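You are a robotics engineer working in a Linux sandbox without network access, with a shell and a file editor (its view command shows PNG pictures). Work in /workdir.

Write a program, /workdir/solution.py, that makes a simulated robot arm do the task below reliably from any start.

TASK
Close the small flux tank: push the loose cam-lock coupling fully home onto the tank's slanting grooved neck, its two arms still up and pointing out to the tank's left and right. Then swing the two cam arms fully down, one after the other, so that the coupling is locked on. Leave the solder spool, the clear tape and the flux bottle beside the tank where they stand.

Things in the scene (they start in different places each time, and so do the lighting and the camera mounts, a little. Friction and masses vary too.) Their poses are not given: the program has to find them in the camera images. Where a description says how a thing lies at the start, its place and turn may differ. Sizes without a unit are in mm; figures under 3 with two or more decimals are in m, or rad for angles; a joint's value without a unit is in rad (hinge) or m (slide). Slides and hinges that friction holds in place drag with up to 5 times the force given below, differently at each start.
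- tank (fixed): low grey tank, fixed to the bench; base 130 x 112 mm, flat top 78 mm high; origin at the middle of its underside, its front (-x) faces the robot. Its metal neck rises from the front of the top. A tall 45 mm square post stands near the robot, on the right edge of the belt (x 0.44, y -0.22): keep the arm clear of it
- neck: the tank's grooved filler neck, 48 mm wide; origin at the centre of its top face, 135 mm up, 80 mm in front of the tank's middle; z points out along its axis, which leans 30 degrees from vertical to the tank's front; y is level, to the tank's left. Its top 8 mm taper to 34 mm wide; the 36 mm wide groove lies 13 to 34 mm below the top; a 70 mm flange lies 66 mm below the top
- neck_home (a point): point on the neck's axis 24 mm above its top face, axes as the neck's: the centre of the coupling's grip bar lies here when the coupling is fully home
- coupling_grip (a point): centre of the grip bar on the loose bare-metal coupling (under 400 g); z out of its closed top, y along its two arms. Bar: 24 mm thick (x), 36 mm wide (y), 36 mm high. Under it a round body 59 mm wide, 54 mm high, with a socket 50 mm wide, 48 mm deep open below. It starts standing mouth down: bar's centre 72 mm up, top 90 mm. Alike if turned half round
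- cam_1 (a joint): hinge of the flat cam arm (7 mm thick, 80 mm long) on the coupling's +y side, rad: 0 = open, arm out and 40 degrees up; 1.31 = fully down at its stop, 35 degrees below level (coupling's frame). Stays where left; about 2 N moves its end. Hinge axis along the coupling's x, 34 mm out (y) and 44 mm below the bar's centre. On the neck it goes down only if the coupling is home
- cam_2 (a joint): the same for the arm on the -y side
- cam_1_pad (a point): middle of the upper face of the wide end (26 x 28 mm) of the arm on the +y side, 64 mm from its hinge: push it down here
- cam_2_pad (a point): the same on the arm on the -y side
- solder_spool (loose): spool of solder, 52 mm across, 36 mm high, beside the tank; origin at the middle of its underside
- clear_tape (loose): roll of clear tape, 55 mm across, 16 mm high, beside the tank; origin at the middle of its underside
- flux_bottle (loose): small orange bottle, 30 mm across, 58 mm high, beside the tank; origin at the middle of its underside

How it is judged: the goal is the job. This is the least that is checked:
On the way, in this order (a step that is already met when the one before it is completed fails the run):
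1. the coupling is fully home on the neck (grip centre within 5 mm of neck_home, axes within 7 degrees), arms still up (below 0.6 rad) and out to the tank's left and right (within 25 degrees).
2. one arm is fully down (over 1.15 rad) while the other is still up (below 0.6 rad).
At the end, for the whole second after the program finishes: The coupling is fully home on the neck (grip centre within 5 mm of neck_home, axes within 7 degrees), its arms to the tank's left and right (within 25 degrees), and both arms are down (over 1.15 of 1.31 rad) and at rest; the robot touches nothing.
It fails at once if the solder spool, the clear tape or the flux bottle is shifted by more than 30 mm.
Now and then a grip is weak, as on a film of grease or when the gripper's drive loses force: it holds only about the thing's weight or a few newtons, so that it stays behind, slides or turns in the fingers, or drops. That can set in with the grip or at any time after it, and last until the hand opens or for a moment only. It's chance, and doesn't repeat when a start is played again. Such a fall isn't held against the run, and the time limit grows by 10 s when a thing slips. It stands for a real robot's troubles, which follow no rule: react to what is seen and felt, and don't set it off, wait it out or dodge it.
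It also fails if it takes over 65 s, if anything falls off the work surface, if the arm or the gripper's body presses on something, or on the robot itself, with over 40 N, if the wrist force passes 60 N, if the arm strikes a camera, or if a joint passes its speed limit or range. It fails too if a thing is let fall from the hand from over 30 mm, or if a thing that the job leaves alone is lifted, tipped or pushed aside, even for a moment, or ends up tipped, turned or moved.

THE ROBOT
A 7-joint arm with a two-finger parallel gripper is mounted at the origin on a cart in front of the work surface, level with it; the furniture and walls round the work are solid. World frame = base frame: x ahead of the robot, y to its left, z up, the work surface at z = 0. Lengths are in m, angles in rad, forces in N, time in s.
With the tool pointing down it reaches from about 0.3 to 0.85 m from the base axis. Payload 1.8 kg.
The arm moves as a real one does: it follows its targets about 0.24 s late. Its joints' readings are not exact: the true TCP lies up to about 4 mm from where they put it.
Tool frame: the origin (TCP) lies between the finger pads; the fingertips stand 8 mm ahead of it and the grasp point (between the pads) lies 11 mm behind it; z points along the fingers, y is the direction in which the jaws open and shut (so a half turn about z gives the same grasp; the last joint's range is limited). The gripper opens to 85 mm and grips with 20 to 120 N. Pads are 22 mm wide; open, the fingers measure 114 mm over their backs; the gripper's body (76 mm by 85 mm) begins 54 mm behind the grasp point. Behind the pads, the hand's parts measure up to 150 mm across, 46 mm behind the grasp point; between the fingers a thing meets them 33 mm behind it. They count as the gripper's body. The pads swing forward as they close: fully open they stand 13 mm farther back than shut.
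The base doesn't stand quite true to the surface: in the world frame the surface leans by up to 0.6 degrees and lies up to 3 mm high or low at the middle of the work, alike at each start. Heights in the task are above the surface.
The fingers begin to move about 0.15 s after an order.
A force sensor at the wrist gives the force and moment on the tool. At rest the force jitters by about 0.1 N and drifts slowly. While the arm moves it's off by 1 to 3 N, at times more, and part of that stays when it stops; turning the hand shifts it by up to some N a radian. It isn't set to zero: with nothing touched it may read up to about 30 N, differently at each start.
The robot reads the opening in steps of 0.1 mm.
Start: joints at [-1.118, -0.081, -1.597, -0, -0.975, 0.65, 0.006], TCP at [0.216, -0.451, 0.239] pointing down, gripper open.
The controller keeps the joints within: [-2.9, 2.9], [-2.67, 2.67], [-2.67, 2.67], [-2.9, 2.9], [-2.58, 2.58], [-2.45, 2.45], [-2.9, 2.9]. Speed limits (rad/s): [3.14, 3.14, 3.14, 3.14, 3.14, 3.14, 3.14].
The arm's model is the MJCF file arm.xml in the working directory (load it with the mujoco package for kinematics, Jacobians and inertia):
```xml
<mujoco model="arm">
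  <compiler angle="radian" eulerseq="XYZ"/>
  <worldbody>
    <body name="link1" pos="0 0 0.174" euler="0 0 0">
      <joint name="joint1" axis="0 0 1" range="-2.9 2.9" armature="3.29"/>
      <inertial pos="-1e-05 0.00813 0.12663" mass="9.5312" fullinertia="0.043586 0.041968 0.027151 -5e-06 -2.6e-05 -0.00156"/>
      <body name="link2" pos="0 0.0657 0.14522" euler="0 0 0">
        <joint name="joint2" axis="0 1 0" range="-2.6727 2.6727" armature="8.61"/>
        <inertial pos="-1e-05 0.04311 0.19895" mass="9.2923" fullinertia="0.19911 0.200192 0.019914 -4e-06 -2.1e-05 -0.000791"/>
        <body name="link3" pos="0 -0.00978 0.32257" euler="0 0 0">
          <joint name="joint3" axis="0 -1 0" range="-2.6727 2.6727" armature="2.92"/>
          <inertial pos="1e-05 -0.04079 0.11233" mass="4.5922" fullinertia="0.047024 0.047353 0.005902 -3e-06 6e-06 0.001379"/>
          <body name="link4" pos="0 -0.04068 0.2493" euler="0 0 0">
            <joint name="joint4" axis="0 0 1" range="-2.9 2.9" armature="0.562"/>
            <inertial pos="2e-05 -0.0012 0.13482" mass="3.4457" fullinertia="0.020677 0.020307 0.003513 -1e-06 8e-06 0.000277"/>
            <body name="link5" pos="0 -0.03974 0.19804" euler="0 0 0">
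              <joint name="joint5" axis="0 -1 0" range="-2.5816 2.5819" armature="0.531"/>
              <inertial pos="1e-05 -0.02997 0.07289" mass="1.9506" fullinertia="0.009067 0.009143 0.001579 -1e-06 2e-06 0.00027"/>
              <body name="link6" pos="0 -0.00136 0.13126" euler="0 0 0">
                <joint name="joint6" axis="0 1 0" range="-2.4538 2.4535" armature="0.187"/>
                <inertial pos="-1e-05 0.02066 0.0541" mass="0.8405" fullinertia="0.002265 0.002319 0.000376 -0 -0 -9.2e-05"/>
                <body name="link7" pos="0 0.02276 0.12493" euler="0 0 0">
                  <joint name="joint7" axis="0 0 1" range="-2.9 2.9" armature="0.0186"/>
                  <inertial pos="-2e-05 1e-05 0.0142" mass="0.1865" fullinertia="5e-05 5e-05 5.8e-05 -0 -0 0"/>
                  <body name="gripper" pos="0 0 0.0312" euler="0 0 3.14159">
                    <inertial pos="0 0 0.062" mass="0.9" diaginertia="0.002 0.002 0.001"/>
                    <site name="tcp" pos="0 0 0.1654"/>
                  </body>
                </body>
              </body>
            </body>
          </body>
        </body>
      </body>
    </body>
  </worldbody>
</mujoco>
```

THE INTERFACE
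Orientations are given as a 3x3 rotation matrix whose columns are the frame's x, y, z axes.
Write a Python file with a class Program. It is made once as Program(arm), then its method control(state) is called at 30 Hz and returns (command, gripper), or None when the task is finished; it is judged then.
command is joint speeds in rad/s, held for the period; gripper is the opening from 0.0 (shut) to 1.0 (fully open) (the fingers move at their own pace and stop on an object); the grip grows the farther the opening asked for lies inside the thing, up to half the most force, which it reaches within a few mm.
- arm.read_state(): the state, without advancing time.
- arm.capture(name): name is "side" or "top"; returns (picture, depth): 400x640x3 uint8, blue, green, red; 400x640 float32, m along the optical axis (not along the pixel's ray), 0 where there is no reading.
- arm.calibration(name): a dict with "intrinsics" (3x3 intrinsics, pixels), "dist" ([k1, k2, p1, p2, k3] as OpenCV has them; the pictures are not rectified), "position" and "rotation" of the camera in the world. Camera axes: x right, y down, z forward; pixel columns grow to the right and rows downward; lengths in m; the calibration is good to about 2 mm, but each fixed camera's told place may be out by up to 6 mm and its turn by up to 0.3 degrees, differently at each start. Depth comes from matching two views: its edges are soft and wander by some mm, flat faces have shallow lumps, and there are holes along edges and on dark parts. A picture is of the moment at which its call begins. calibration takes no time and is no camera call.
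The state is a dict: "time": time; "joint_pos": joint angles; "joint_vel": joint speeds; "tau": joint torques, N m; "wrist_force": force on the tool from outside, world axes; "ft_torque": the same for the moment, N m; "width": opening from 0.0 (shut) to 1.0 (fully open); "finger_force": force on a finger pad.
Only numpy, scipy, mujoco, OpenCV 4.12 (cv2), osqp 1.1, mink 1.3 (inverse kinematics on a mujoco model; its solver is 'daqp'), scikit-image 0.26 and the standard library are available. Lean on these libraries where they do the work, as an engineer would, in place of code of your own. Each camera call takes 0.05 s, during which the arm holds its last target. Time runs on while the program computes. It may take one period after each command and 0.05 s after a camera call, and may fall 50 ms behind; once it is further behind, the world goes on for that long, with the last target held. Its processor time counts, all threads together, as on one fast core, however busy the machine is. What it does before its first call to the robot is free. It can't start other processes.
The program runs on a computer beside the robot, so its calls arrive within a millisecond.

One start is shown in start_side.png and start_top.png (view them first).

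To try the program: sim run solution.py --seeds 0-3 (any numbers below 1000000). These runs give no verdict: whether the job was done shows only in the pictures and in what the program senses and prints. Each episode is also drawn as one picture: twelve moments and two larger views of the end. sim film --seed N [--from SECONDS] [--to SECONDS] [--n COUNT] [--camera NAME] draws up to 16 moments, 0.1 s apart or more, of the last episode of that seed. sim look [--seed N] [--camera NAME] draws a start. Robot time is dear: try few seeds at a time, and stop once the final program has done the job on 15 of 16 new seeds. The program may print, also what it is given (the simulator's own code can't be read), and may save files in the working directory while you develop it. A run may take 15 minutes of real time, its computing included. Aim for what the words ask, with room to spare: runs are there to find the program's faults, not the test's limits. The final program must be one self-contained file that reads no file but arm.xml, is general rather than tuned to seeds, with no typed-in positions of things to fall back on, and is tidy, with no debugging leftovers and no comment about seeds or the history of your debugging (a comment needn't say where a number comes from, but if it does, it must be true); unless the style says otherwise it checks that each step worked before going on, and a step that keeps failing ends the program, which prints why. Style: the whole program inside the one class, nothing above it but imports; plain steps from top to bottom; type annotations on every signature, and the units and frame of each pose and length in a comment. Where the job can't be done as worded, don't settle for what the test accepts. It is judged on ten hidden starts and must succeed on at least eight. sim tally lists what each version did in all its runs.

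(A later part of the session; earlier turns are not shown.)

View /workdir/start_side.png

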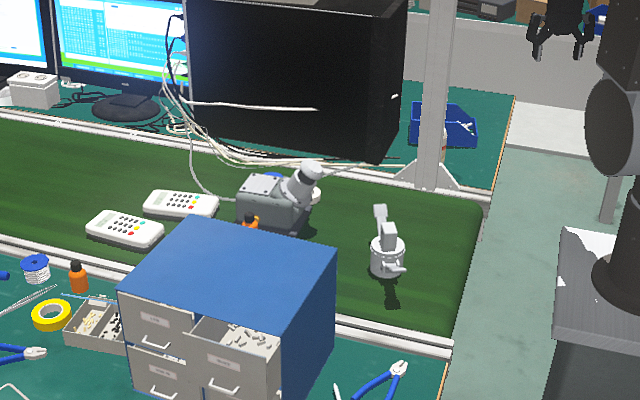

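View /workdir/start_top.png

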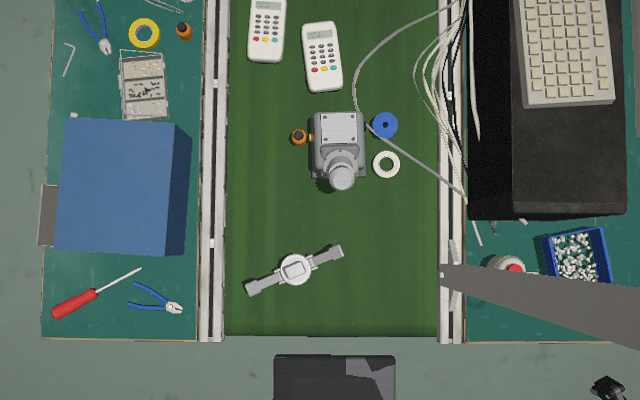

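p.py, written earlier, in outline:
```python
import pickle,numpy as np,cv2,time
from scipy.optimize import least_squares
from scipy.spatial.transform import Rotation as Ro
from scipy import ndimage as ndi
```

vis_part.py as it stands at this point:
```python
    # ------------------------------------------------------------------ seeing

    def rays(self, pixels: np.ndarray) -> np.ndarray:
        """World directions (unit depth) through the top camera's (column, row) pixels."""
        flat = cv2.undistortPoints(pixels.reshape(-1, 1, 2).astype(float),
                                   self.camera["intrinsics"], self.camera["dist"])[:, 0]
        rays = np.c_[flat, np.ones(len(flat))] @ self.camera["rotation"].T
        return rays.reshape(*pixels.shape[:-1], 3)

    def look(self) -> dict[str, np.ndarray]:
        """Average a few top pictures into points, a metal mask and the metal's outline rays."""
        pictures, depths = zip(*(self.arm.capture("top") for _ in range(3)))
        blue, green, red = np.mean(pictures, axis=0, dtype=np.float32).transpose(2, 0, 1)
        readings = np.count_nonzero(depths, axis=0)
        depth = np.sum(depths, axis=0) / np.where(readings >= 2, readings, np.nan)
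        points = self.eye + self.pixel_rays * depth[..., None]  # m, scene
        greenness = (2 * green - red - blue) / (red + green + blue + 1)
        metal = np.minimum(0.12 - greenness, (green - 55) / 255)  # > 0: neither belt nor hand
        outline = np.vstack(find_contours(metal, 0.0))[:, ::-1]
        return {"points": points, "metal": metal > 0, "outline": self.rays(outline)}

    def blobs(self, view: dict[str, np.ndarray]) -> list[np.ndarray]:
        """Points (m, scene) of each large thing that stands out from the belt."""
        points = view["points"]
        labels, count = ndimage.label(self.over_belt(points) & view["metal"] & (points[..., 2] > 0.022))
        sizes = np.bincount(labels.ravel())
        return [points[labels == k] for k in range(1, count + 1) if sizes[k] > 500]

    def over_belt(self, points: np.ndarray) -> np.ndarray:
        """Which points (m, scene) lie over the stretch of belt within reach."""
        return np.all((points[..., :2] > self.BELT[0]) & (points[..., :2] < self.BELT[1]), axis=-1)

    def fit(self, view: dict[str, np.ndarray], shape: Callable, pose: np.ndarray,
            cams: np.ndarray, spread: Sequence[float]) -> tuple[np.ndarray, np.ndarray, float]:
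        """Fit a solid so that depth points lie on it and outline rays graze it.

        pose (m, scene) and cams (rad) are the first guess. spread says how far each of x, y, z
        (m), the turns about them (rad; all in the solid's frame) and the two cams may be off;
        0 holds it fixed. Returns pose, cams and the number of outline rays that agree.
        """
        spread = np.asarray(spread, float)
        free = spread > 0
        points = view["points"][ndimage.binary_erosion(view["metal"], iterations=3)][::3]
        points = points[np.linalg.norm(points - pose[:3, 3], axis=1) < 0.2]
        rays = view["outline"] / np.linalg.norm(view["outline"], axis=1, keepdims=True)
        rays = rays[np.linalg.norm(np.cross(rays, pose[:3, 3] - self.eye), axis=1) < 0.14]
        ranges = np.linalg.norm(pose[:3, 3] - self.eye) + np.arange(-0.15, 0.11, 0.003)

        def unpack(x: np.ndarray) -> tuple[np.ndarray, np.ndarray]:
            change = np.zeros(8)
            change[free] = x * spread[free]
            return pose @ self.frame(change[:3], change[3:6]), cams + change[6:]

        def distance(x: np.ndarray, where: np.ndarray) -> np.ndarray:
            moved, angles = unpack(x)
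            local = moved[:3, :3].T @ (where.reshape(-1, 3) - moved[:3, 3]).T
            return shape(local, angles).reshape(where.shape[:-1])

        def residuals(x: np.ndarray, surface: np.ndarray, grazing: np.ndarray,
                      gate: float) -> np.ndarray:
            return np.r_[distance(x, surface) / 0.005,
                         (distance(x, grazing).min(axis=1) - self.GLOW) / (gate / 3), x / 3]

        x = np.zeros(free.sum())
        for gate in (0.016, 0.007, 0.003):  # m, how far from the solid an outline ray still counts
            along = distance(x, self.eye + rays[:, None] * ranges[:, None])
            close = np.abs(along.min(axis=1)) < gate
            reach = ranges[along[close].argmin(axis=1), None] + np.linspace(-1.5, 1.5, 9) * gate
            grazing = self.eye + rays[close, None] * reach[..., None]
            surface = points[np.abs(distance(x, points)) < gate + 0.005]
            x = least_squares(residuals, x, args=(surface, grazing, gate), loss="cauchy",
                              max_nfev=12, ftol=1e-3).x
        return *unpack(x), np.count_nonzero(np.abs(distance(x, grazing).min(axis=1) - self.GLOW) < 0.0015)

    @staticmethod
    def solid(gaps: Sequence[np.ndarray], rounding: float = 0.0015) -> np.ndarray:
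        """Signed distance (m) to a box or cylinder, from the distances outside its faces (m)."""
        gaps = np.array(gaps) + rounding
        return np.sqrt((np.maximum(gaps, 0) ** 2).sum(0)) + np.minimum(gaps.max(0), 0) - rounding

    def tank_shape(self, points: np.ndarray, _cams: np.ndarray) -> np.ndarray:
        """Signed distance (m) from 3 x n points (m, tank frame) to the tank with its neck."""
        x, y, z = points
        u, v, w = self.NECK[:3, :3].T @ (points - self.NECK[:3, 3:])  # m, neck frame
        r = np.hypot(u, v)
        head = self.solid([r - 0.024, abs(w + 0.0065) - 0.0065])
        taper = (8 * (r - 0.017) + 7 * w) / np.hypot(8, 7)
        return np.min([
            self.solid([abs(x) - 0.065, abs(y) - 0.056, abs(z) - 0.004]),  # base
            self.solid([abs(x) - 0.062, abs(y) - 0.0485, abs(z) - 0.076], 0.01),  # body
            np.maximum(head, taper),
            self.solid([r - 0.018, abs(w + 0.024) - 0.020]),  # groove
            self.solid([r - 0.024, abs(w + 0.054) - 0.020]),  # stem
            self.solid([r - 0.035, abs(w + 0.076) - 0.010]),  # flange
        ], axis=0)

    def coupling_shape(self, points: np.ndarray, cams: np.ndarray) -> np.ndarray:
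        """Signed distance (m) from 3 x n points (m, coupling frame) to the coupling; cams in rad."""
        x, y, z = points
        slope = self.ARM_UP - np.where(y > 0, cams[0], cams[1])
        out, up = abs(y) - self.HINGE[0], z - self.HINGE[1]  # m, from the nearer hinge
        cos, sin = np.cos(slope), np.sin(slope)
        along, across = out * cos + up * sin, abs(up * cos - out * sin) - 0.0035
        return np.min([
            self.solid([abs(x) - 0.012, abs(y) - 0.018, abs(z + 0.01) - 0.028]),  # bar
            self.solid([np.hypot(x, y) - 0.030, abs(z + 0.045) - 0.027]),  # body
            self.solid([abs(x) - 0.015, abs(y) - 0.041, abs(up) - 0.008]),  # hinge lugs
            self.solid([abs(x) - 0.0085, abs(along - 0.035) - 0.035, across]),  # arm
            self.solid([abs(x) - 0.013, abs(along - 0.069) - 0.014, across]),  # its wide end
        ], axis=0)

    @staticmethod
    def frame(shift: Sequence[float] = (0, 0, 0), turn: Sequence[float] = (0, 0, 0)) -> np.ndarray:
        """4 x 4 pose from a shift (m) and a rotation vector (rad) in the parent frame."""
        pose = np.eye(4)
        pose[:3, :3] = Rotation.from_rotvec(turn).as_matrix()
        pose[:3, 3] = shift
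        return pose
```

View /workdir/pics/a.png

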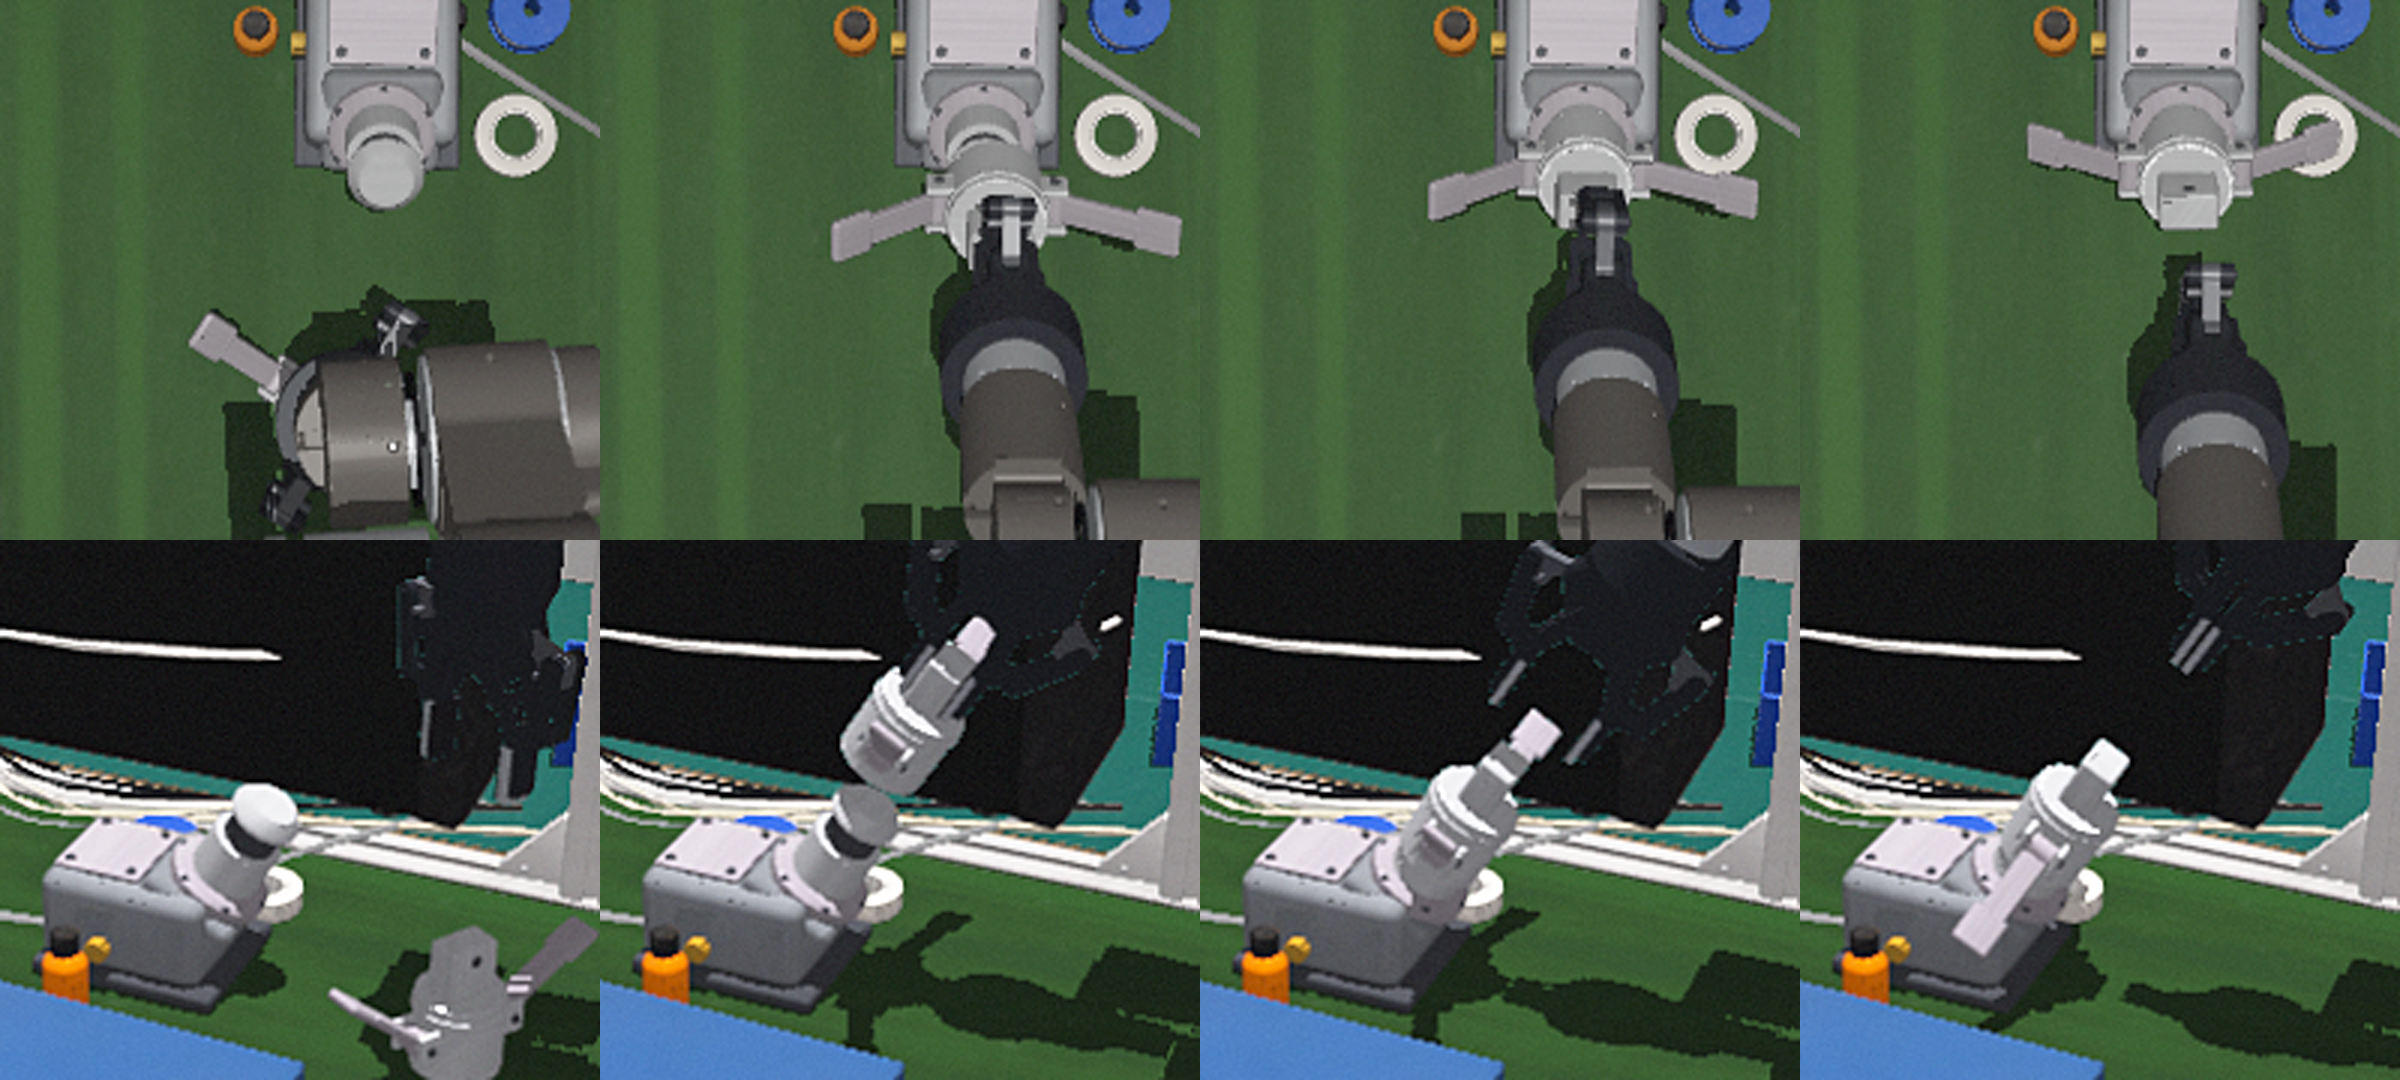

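```bash
cd /workdir; cat > g.py <<'E'
from p import *
import mujoco,glob
np.set_printoptions(suppress=True,linewidth=200)
L,S,cam,eye=pickle.load(open(glob.glob('data/log*')[0],'rb'))
for l in L[0:12:2]+L[175:185:9]+L[-1:]:print(round(l['time'],2),((l['q']-l['joint_pos'])*1e3).round(1))
d0=pickle.load(open('data/s3.pkl','rb'))
m=mujoco.MjModel.from_xml_path('arm.xml');dd=mujoco.MjData(m)
o=[]
for s in (S[0],S[1],S[3]):
    l=min(L,key=lambda l:np.abs(l['tcp']-s['tcp']).sum());dd.qpos[:]=l['joint_pos'];mujoco.mj_kinematics(m,dd)
    s['top_cal']=cam;P,im,r=cloud(s,'top');k=(P[...,2]>.2)&(ndi.maximum_filter(np.nan_to_num(P[...,2]),3)-ndi.minimum_filter(np.nan_to_num(P[...,2]),3)<.03)
    g=np.full((1100,600,3),255,'u1')
    f=lambda p:(int(250-p[1]*1000),int(600-p[0]*1000));f2=lambda p:(int(p[0]*1000),int(1450-p[2]*1000))
    for y in np.arange(-.3,.3,.05):cv2.line(g,f((0,y)),f((.6,y)),(200,200,200))
    for x in np.arange(0,.6,.05):cv2.line(g,f((x,.3)),f((x,-.4)),(200,200,200))
    for p,c in zip(P[k],im[k]):
        cv2.circle(g,f(p),1,(c*1.5).tolist(),-1)
        if p[2]<.85 and p[1]>-.18:cv2.circle(g,f2(p),1,(c*1.5).tolist(),-1)
    for p in list(dd.xpos[1:])+[dd.site_xpos[0]]:cv2.circle(g,f(p),4,(0,0,255),-1);cv2.circle(g,f2(p),4,(0,0,255),-1)
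    print(dd.xpos.round(3)[3:]);o.append(g)
cv2.imwrite('pics/a.png',np.hstack(o))
cv2.imwrite('pics/b.png',np.vstack([np.hstack([S[i]['top'][0][0],S[i]['side'][0][0]]) for i in(0,1)]))
E
python g.py; sim film --seed 3 --from 30 --to 36 --n 4 --camera top
```

View /workdir/pics/a.png

View /workdir/pics/b.png

```text
0.0 [ 0.8 -1.4 -1.2  0.  -0.6 -0.4  0.8]
0.33 [  6.6 -11.7 -11.2   0.2  -5.   -3.7   6.7]
0.4 [ 18.2 -32.1 -28.5   0.3 -12.9 -10.1  18.2]
0.47 [ 35.2 -59.7 -53.2   0.7 -24.6 -18.4  34.1]
0.53 [ 54.7 -87.3 -81.7   1.4 -38.8 -26.7  51.9]
0.6 [  74.5 -112.2 -107.5    1.9  -51.   -32.5   71.4]
6.3 [ -0.    6.1 -12.6   1.5  -1.2  -0.8  -0. ]
6.6 [ -0.    7.9 -13.6   1.5   0.5  -2.   -0. ]
37.38 [  1.3   0.9 -14.8   3.8  -3.2  -3.2  -0.6]
[[-0.047  0.054  0.639]
 [ 0.204  0.025  0.635]
 [ 0.404 -0.006  0.632]
 [ 0.475 -0.004  0.522]
 [ 0.477  0.018  0.397]
 [ 0.477  0.018  0.366]]
[[-0.115  0.058  0.62 ]
 [ 0.133  0.013  0.606]
 [ 0.33  -0.031  0.595]
 [ 0.417 -0.035  0.496]
 [ 0.481 -0.015  0.389]
 [ 0.497 -0.015  0.362]]
[[-0.155  0.057  0.602]
 [ 0.093  0.014  0.614]
 [ 0.291 -0.027  0.624]
 [ 0.381 -0.031  0.529]
 [ 0.446 -0.011  0.422]
 [ 0.462 -0.012  0.395]]
picture: /workdir/pics/part_0_3.png
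```

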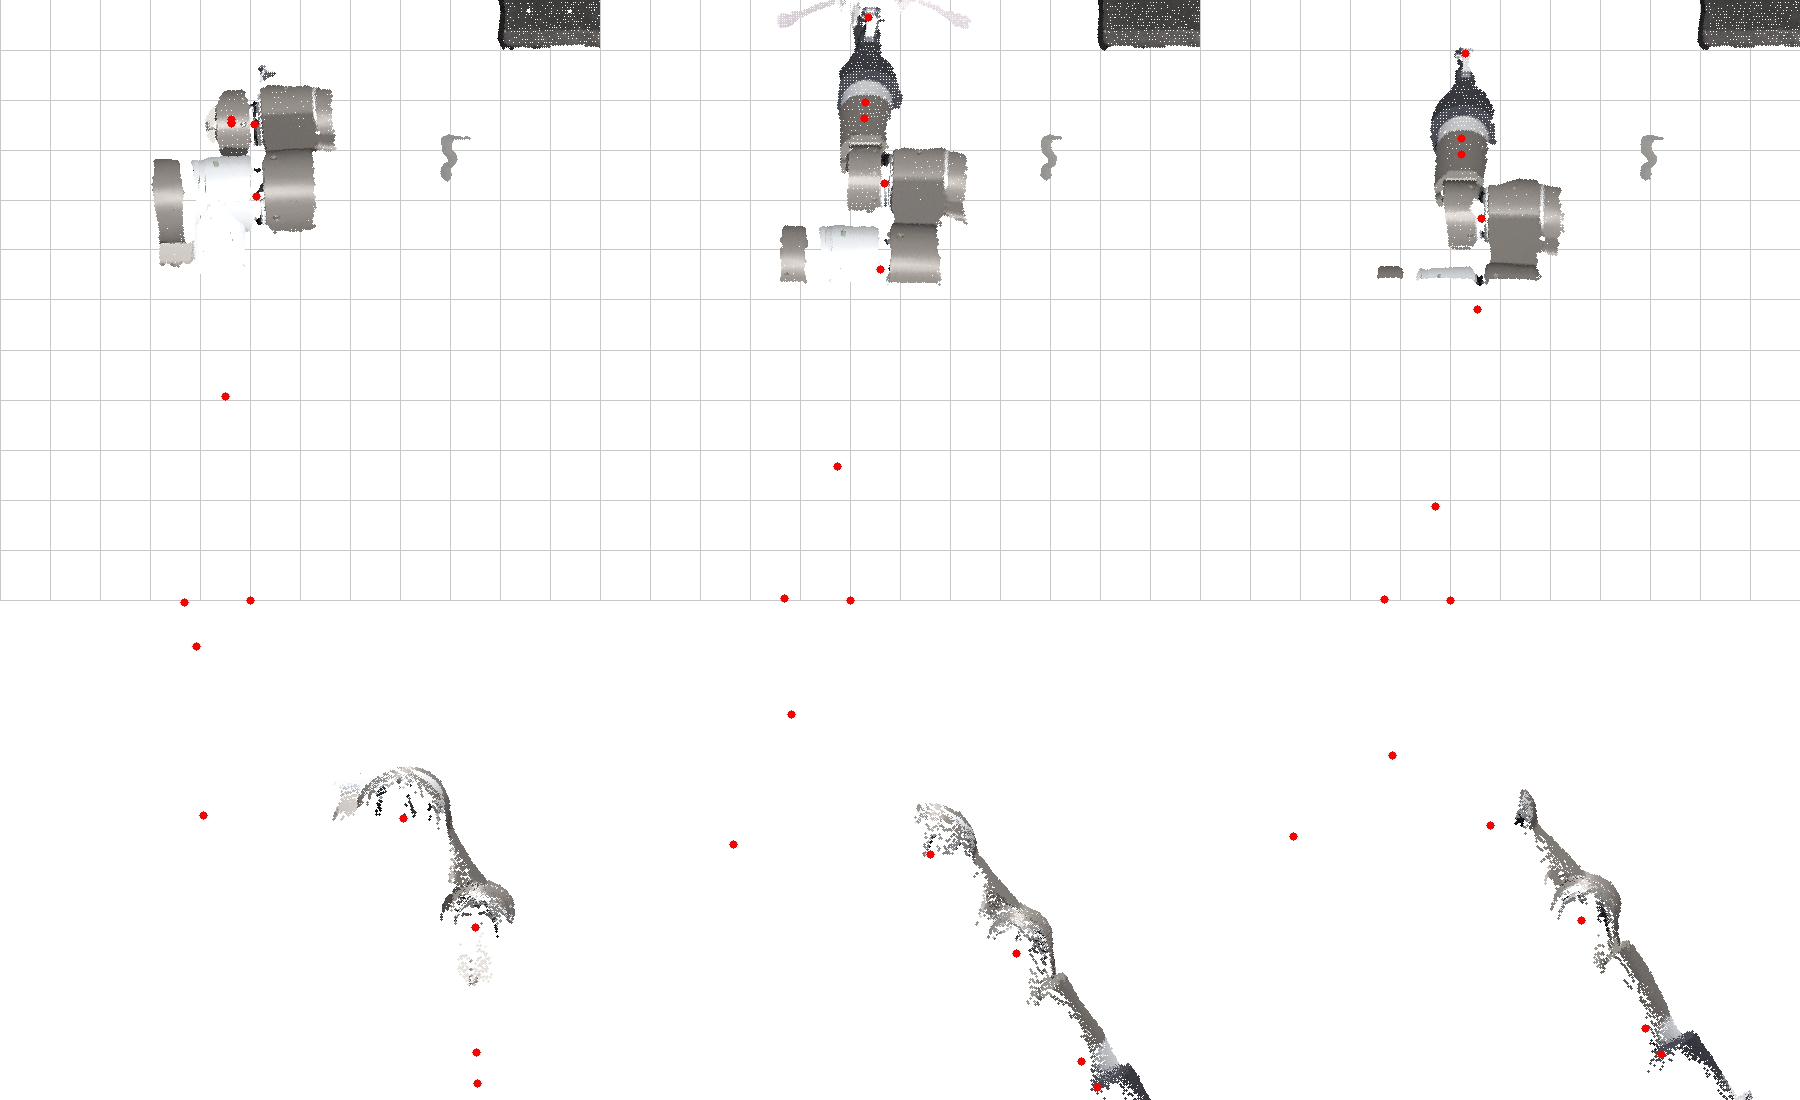

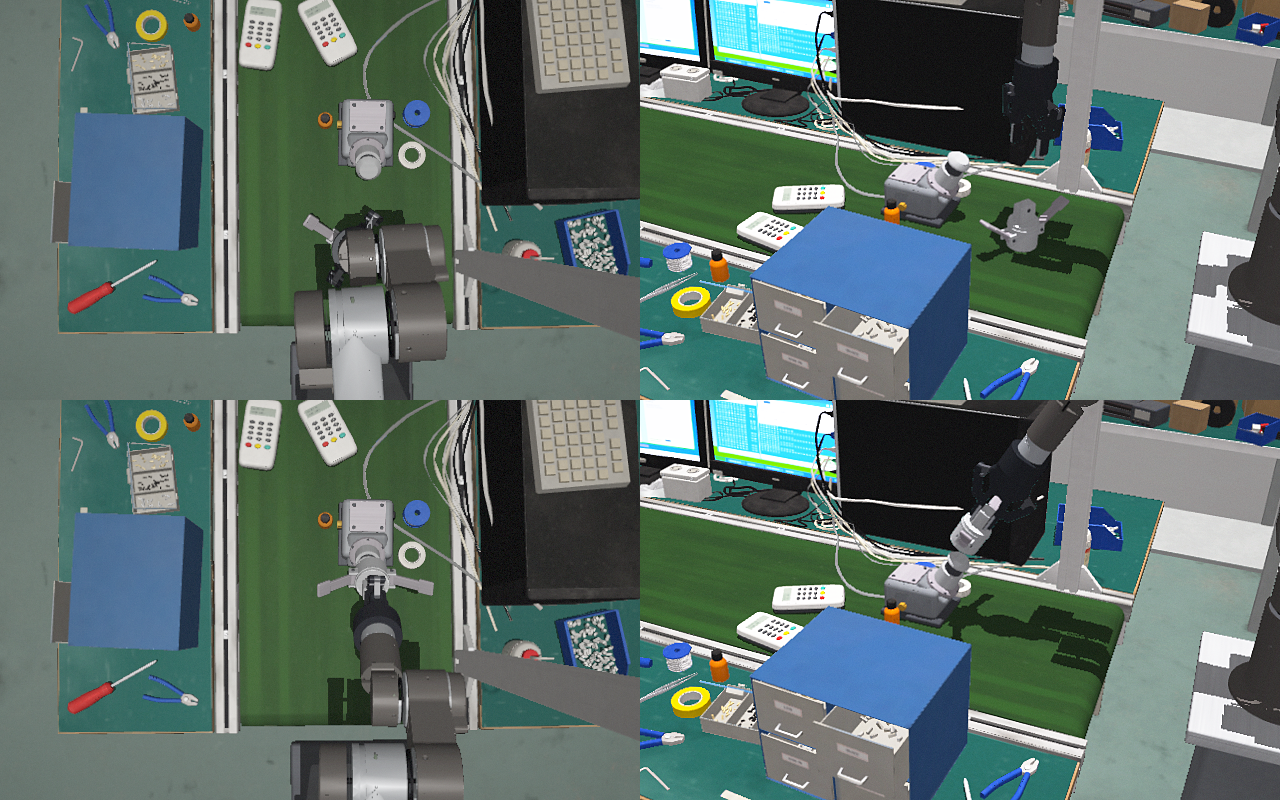

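```bash
cd /workdir; for s in $(seq 6 53); do sim look --seed $s --camera top; done > looks.txt; tail -2 looks.txt; python - <<'E'
import cv2,re,numpy as np
fs=re.findall(r'/workdir\S+png',open('looks.txt').read());print(len(fs),len(set(fs)))
o=[]
for i,f in enumerate(fs):
    g=cv2.resize(cv2.imread(f),(640,400))[80:340,210:470].copy();cv2.putText(g,str(i+6),(100,255),0,.6,(0,255,255),2);o.append(g)
cv2.imwrite('pics/a.png',np.vstack([np.hstack(o[i:i+8]) for i in range(0,48,8)]))
E
```

View /workdir/pics/a.png

```text
picture: /workdir/pics/look_47.png
picture: /workdir/pics/look_48.png
48 48
```

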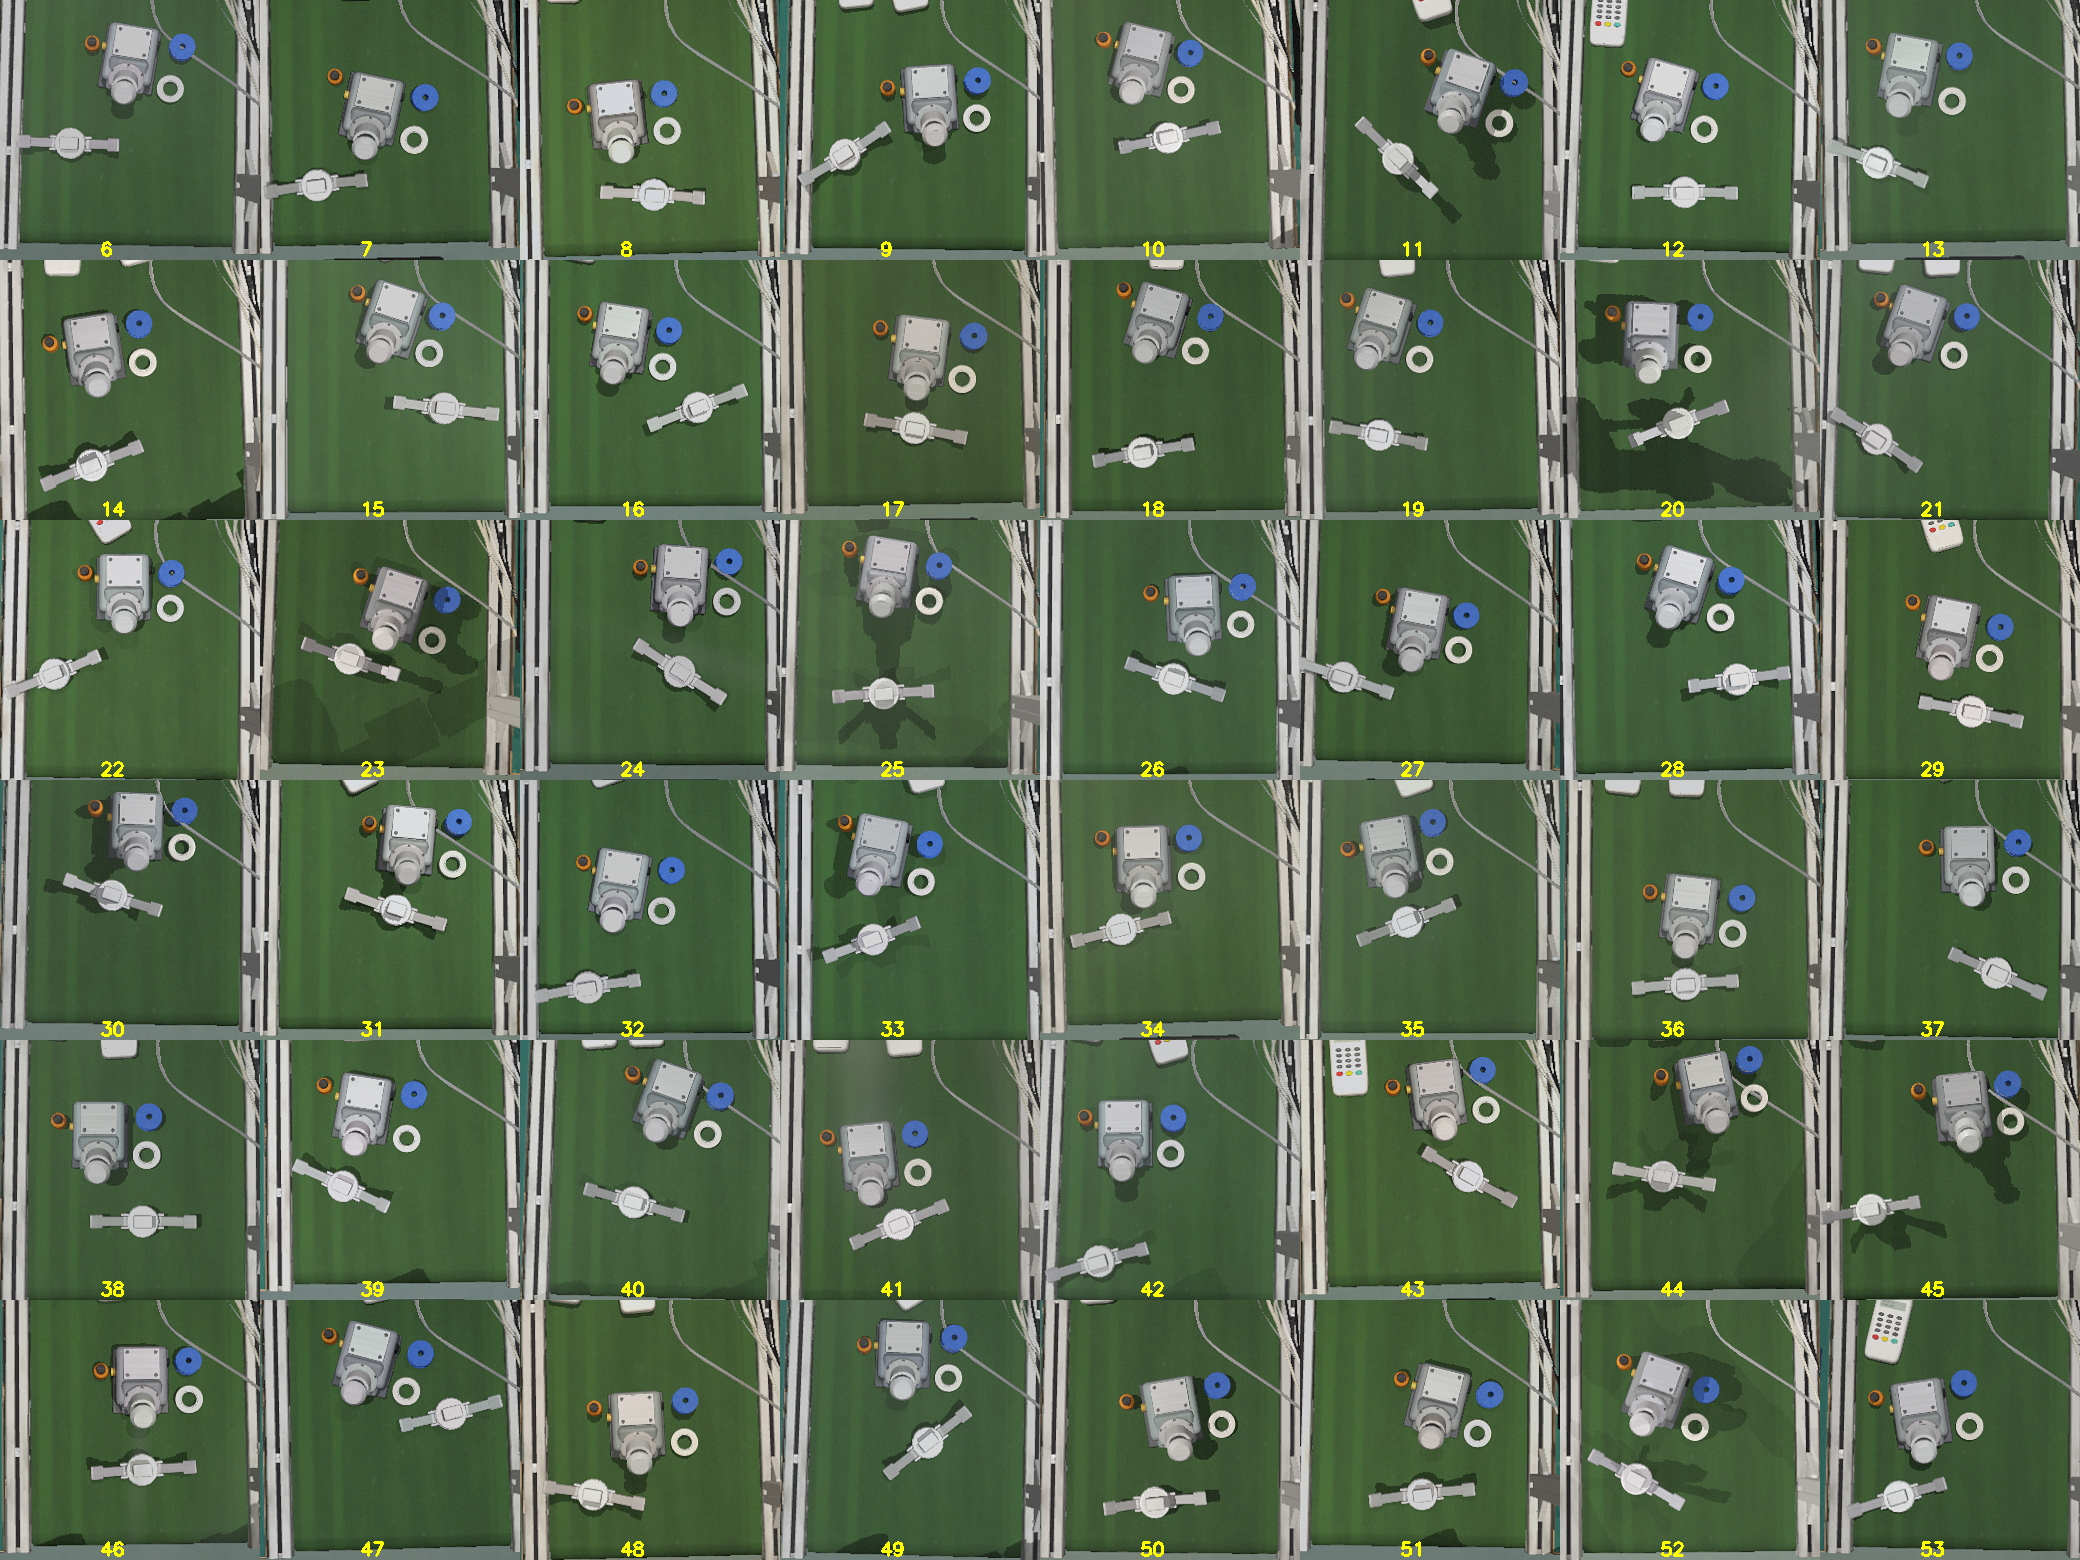

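```bash
cd /workdir; cp data/log51836903.pkl data/first.pkl; cat head_part.py vis_part.py > e2.py; cat > p4.py <<'E'
from e2 import *
import pickle
np.set_printoptions(suppress=True,linewidth=200)
L,S,cam,eye=pickle.load(open('data/first.pkl','rb'));d=pickle.load(open('data/s3.pkl','rb'))
class A:
    i=0
    def capture(s,n):s.i+=1;return s.d[n][s.i%len(s.d[n])]
    def read_state(s):return d['state']
    def calibration(s,n):return d[s.n+'_cal']
a=A();a.n='top';a.d=d;P=Program(a);P.eye=eye;F=P.frame
f=lambda T:np.r_[T[:3,3]*1e3,Rotation.from_matrix(T[:3,:3]).as_rotvec(degrees=True)].round(1)
tank,_,n=P.fit(P.look(),P.tank_shape,F((.703,-.022,0),(0,0,-.014)),np.zeros(2),[.01,.01,0,0,0,.1,0,0]);print(f(tank),n)
home=tank@P.NECK@F((0,0,.024));hi=np.linalg.inv(home)
G=F((0,0,-.010),(0,0,-np.pi/2))@F(turn=(np.pi,0,0))
for k,z,c in((1,.07,0),(2,0,0),(3,0,1.31)):
    a.d=S[k];v=P.look();print('tcp',f(hi@S[k]['tcp']@np.linalg.inv(G)))
    for sp in([.01,.01,.01,.1,0,.05,0,0],[.01,.01,.01,0,0,.05,0,0],[.01,.01,.01,.1,0,0,0,0],[0,0,.01,0,0,.1,.3,.3],[.01,.01,.01,0,0,.1,.3,.3]):
        T,cc,n=P.fit(v,P.coupling_shape,home@F((0,0,z)),np.zeros(2)+c,sp);print(k,f(hi@T),cc.round(2),n)
E
python p4.py
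```

```text
[698.9 -22.8   0.    0.    0.   -2. ] 223
tcp [10.4  0.4 78.2 -0.1 -0.9  0. ]
1 [ 9.  -5.1 71.1  3.2 -0.   0.5] [0. 0.] 239
1 [ 9.8 -2.8 73.1  0.   0.   2.5] [0. 0.] 213
1 [ 9.4 -5.4 71.9  3.8 -0.   0. ] [0. 0.] 243
1 [ 0.  -0.  67.8 -0.  -0.   4.8] [-0.12  0.19] 107
1 [ 8.4 -2.6 71.5  0.   0.   0.7] [-0.05  0.11] 247
tcp [-3.3  2.5 63.4 -0.1 -1.1 -0.1]
2 [-3.7 -1.6 -4.9  3.9 -0.  -0. ] [0. 0.] 173
2 [-3.2 -0.5 -3.4  0.   0.   1.8] [0. 0.] 147
2 [-3.7 -1.7 -4.8  3.9 -0.   0. ] [0. 0.] 171
2 [ 0.  -0.   0.4  0.   0.   1.5] [-0.05  0.04] 153
2 [-4.4  0.8 -4.   0.   0.   0.6] [-0.03  0.11] 187
tcp [ -3.9   2.  124.5  -0.2  -0.9  -0.1]
3 [-4.1  0.3 -1.4 -1.2 -0.   3.2] [1.31 1.31] 182
3 [-4.3 -0.6 -1.9  0.   0.   2.5] [1.31 1.31] 183
3 [-4.6 -1.9 -1.9  2.6  0.  -0. ] [1.31 1.31] 170
3 [-0.  -0.  -0.3 -0.  -0.   5.6] [1.32 1.15] 132
3 [-3.8 -0.3 -1.8 -0.  -0.   4.2] [1.37 1.17] 214
```

```bash
cd /workdir; sed -i 's/along - 0.069/along - 0.066/' vis_part.py; cat head_part.py vis_part.py > e2.py; python - <<'E'
s=open('p4.py').read()
s=s[:s.index('tank,_,n')]+'''
def neck(p,c):
    u,v,w=p;r=np.hypot(u,v)
    head=np.maximum(P.solid([r-.024,abs(w+.0065)-.0065],.0005),(8*(r-.017)+7*w)/np.hypot(8,7))
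    return np.min([head,P.solid([r-.018,abs(w+.024)-.02]),P.solid([r-.024,abs(w+.05)-.016])],0)
for i in (0,1,2,4,5,3):
    d=pickle.load(open(f'data/s{i}.pkl','rb'));a.d=d;P=Program(a);w=P.look();P.eye[2]-=np.median(w['points'][P.over_belt(w['points'])&~w['metal'],2]);w=P.look()
    for p in P.blobs(w):
        h=np.percentile(p[:,2],97)
        if .12<h<.16:
            nk=p[p[:,2]>.12].mean(0);q=p[(p[:,2]>.06)].mean(0)-nk
            tank,_,n=P.fit(w,P.tank_shape,F((*nk[:2],0),(0,0,np.arctan2(q[1],q[0])))@F((.075,0,0)),np.zeros(2),[.01,.01,0,0,0,.1,0,0])
            N,_,m=P.fit(w,neck,tank@P.NECK,np.zeros(2),[.003,.003,0,0,0,0,0,0]);print(i,'tank',f(tank),n,f(np.linalg.inv(tank@P.NECK)@N),m)
        elif .08<h<.1:
            c=p[p[:,2]>.04].mean(0);e=np.linalg.svd((p-c)[:,:2],full_matrices=False)[2][1]
            T,cams,n=P.fit(w,P.coupling_shape,F((*c[:2],.072),(0,0,np.arctan(e[1]/e[0]))),np.zeros(2)+.07,[.01,.01,0,0,0,.1,.1,.1]);print(i,'  cp',f(T),cams.round(2),n)
home=tank@P.NECK@F((0,0,.024));hi=np.linalg.inv(home)
for k,z,c in((1,.07,cams),(2,0,cams),(3,0,1.31)):
    a.d=S[k];v=P.look();print('tcp',f(hi@S[k]['tcp']@np.linalg.inv(G)))
    for sp in([.01,.01,.01,.1,0,.05,0,0],[.01,.01,.01,.1,0,0,0,0],[.01,.01,.01,0,0,.1,.3,.3]):
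        T,cc,n=P.fit(v,P.coupling_shape,home@F((0,0,z)),np.zeros(2)+c,sp);print(k,f(hi@T),cc.round(2),n)
'''
open('p5.py','w').write(s)
E
python p5.py
```

```text
0 tank [700.1  15.8   0.    0.    0.  -19.9] 203 [-1.5  0.3  0.   0.  -0.  -0. ] 55
0   cp [511.3 152.1  72.    0.    0.    7.8] [ 0.07 -0.  ] 273
1 tank [692.1 108.8   0.    0.    0.    9.8] 222 [-1.3 -0.   0.  -0.  -0.  -0. ] 58
1   cp [542.5  64.6  72.    0.    0.  -18.5] [0.12 0.02] 326
2 tank [648.3  76.1   0.    0.    0.  -16.5] 193 [-0. -0.  0. -0.  0.  0.] 39
2   cp [433.5 161.2  72.    0.    0.   -0.3] [0.11 0.09] 267
4 tank [612.8 137.5   0.    0.    0.  -17.3] 275 [-1.4 -0.   0.  -0.   0.  -0. ] 67
4   cp [442.4 155.7  72.    0.    0.   -6.8] [0.21 0.16] 294
5 tank [666.2  81.7   0.    0.    0.  -10.9] 195 [-1.3  0.3 -0.   0.   0.   0. ] 62
5   cp [493.1 -18.3  72.    0.    0.  -35.5] [0.09 0.02] 333
3 tank [699.  -22.9   0.    0.    0.   -2. ] 220 [-1.7  0.3  0.  -0.  -0.  -0. ] 54
3   cp [475.2  19.3  72.    0.    0.  -33.9] [-0.01  0.16] 337
Traceback (most recent call last):
  File "/workdir/p5.py", line 30, in <module>
    a.d=S[k];v=P.look();print('tcp',f(hi@S[k]['tcp']@np.linalg.inv(G)))
                                                                   ^
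NameError: name 'G' is not defined
```

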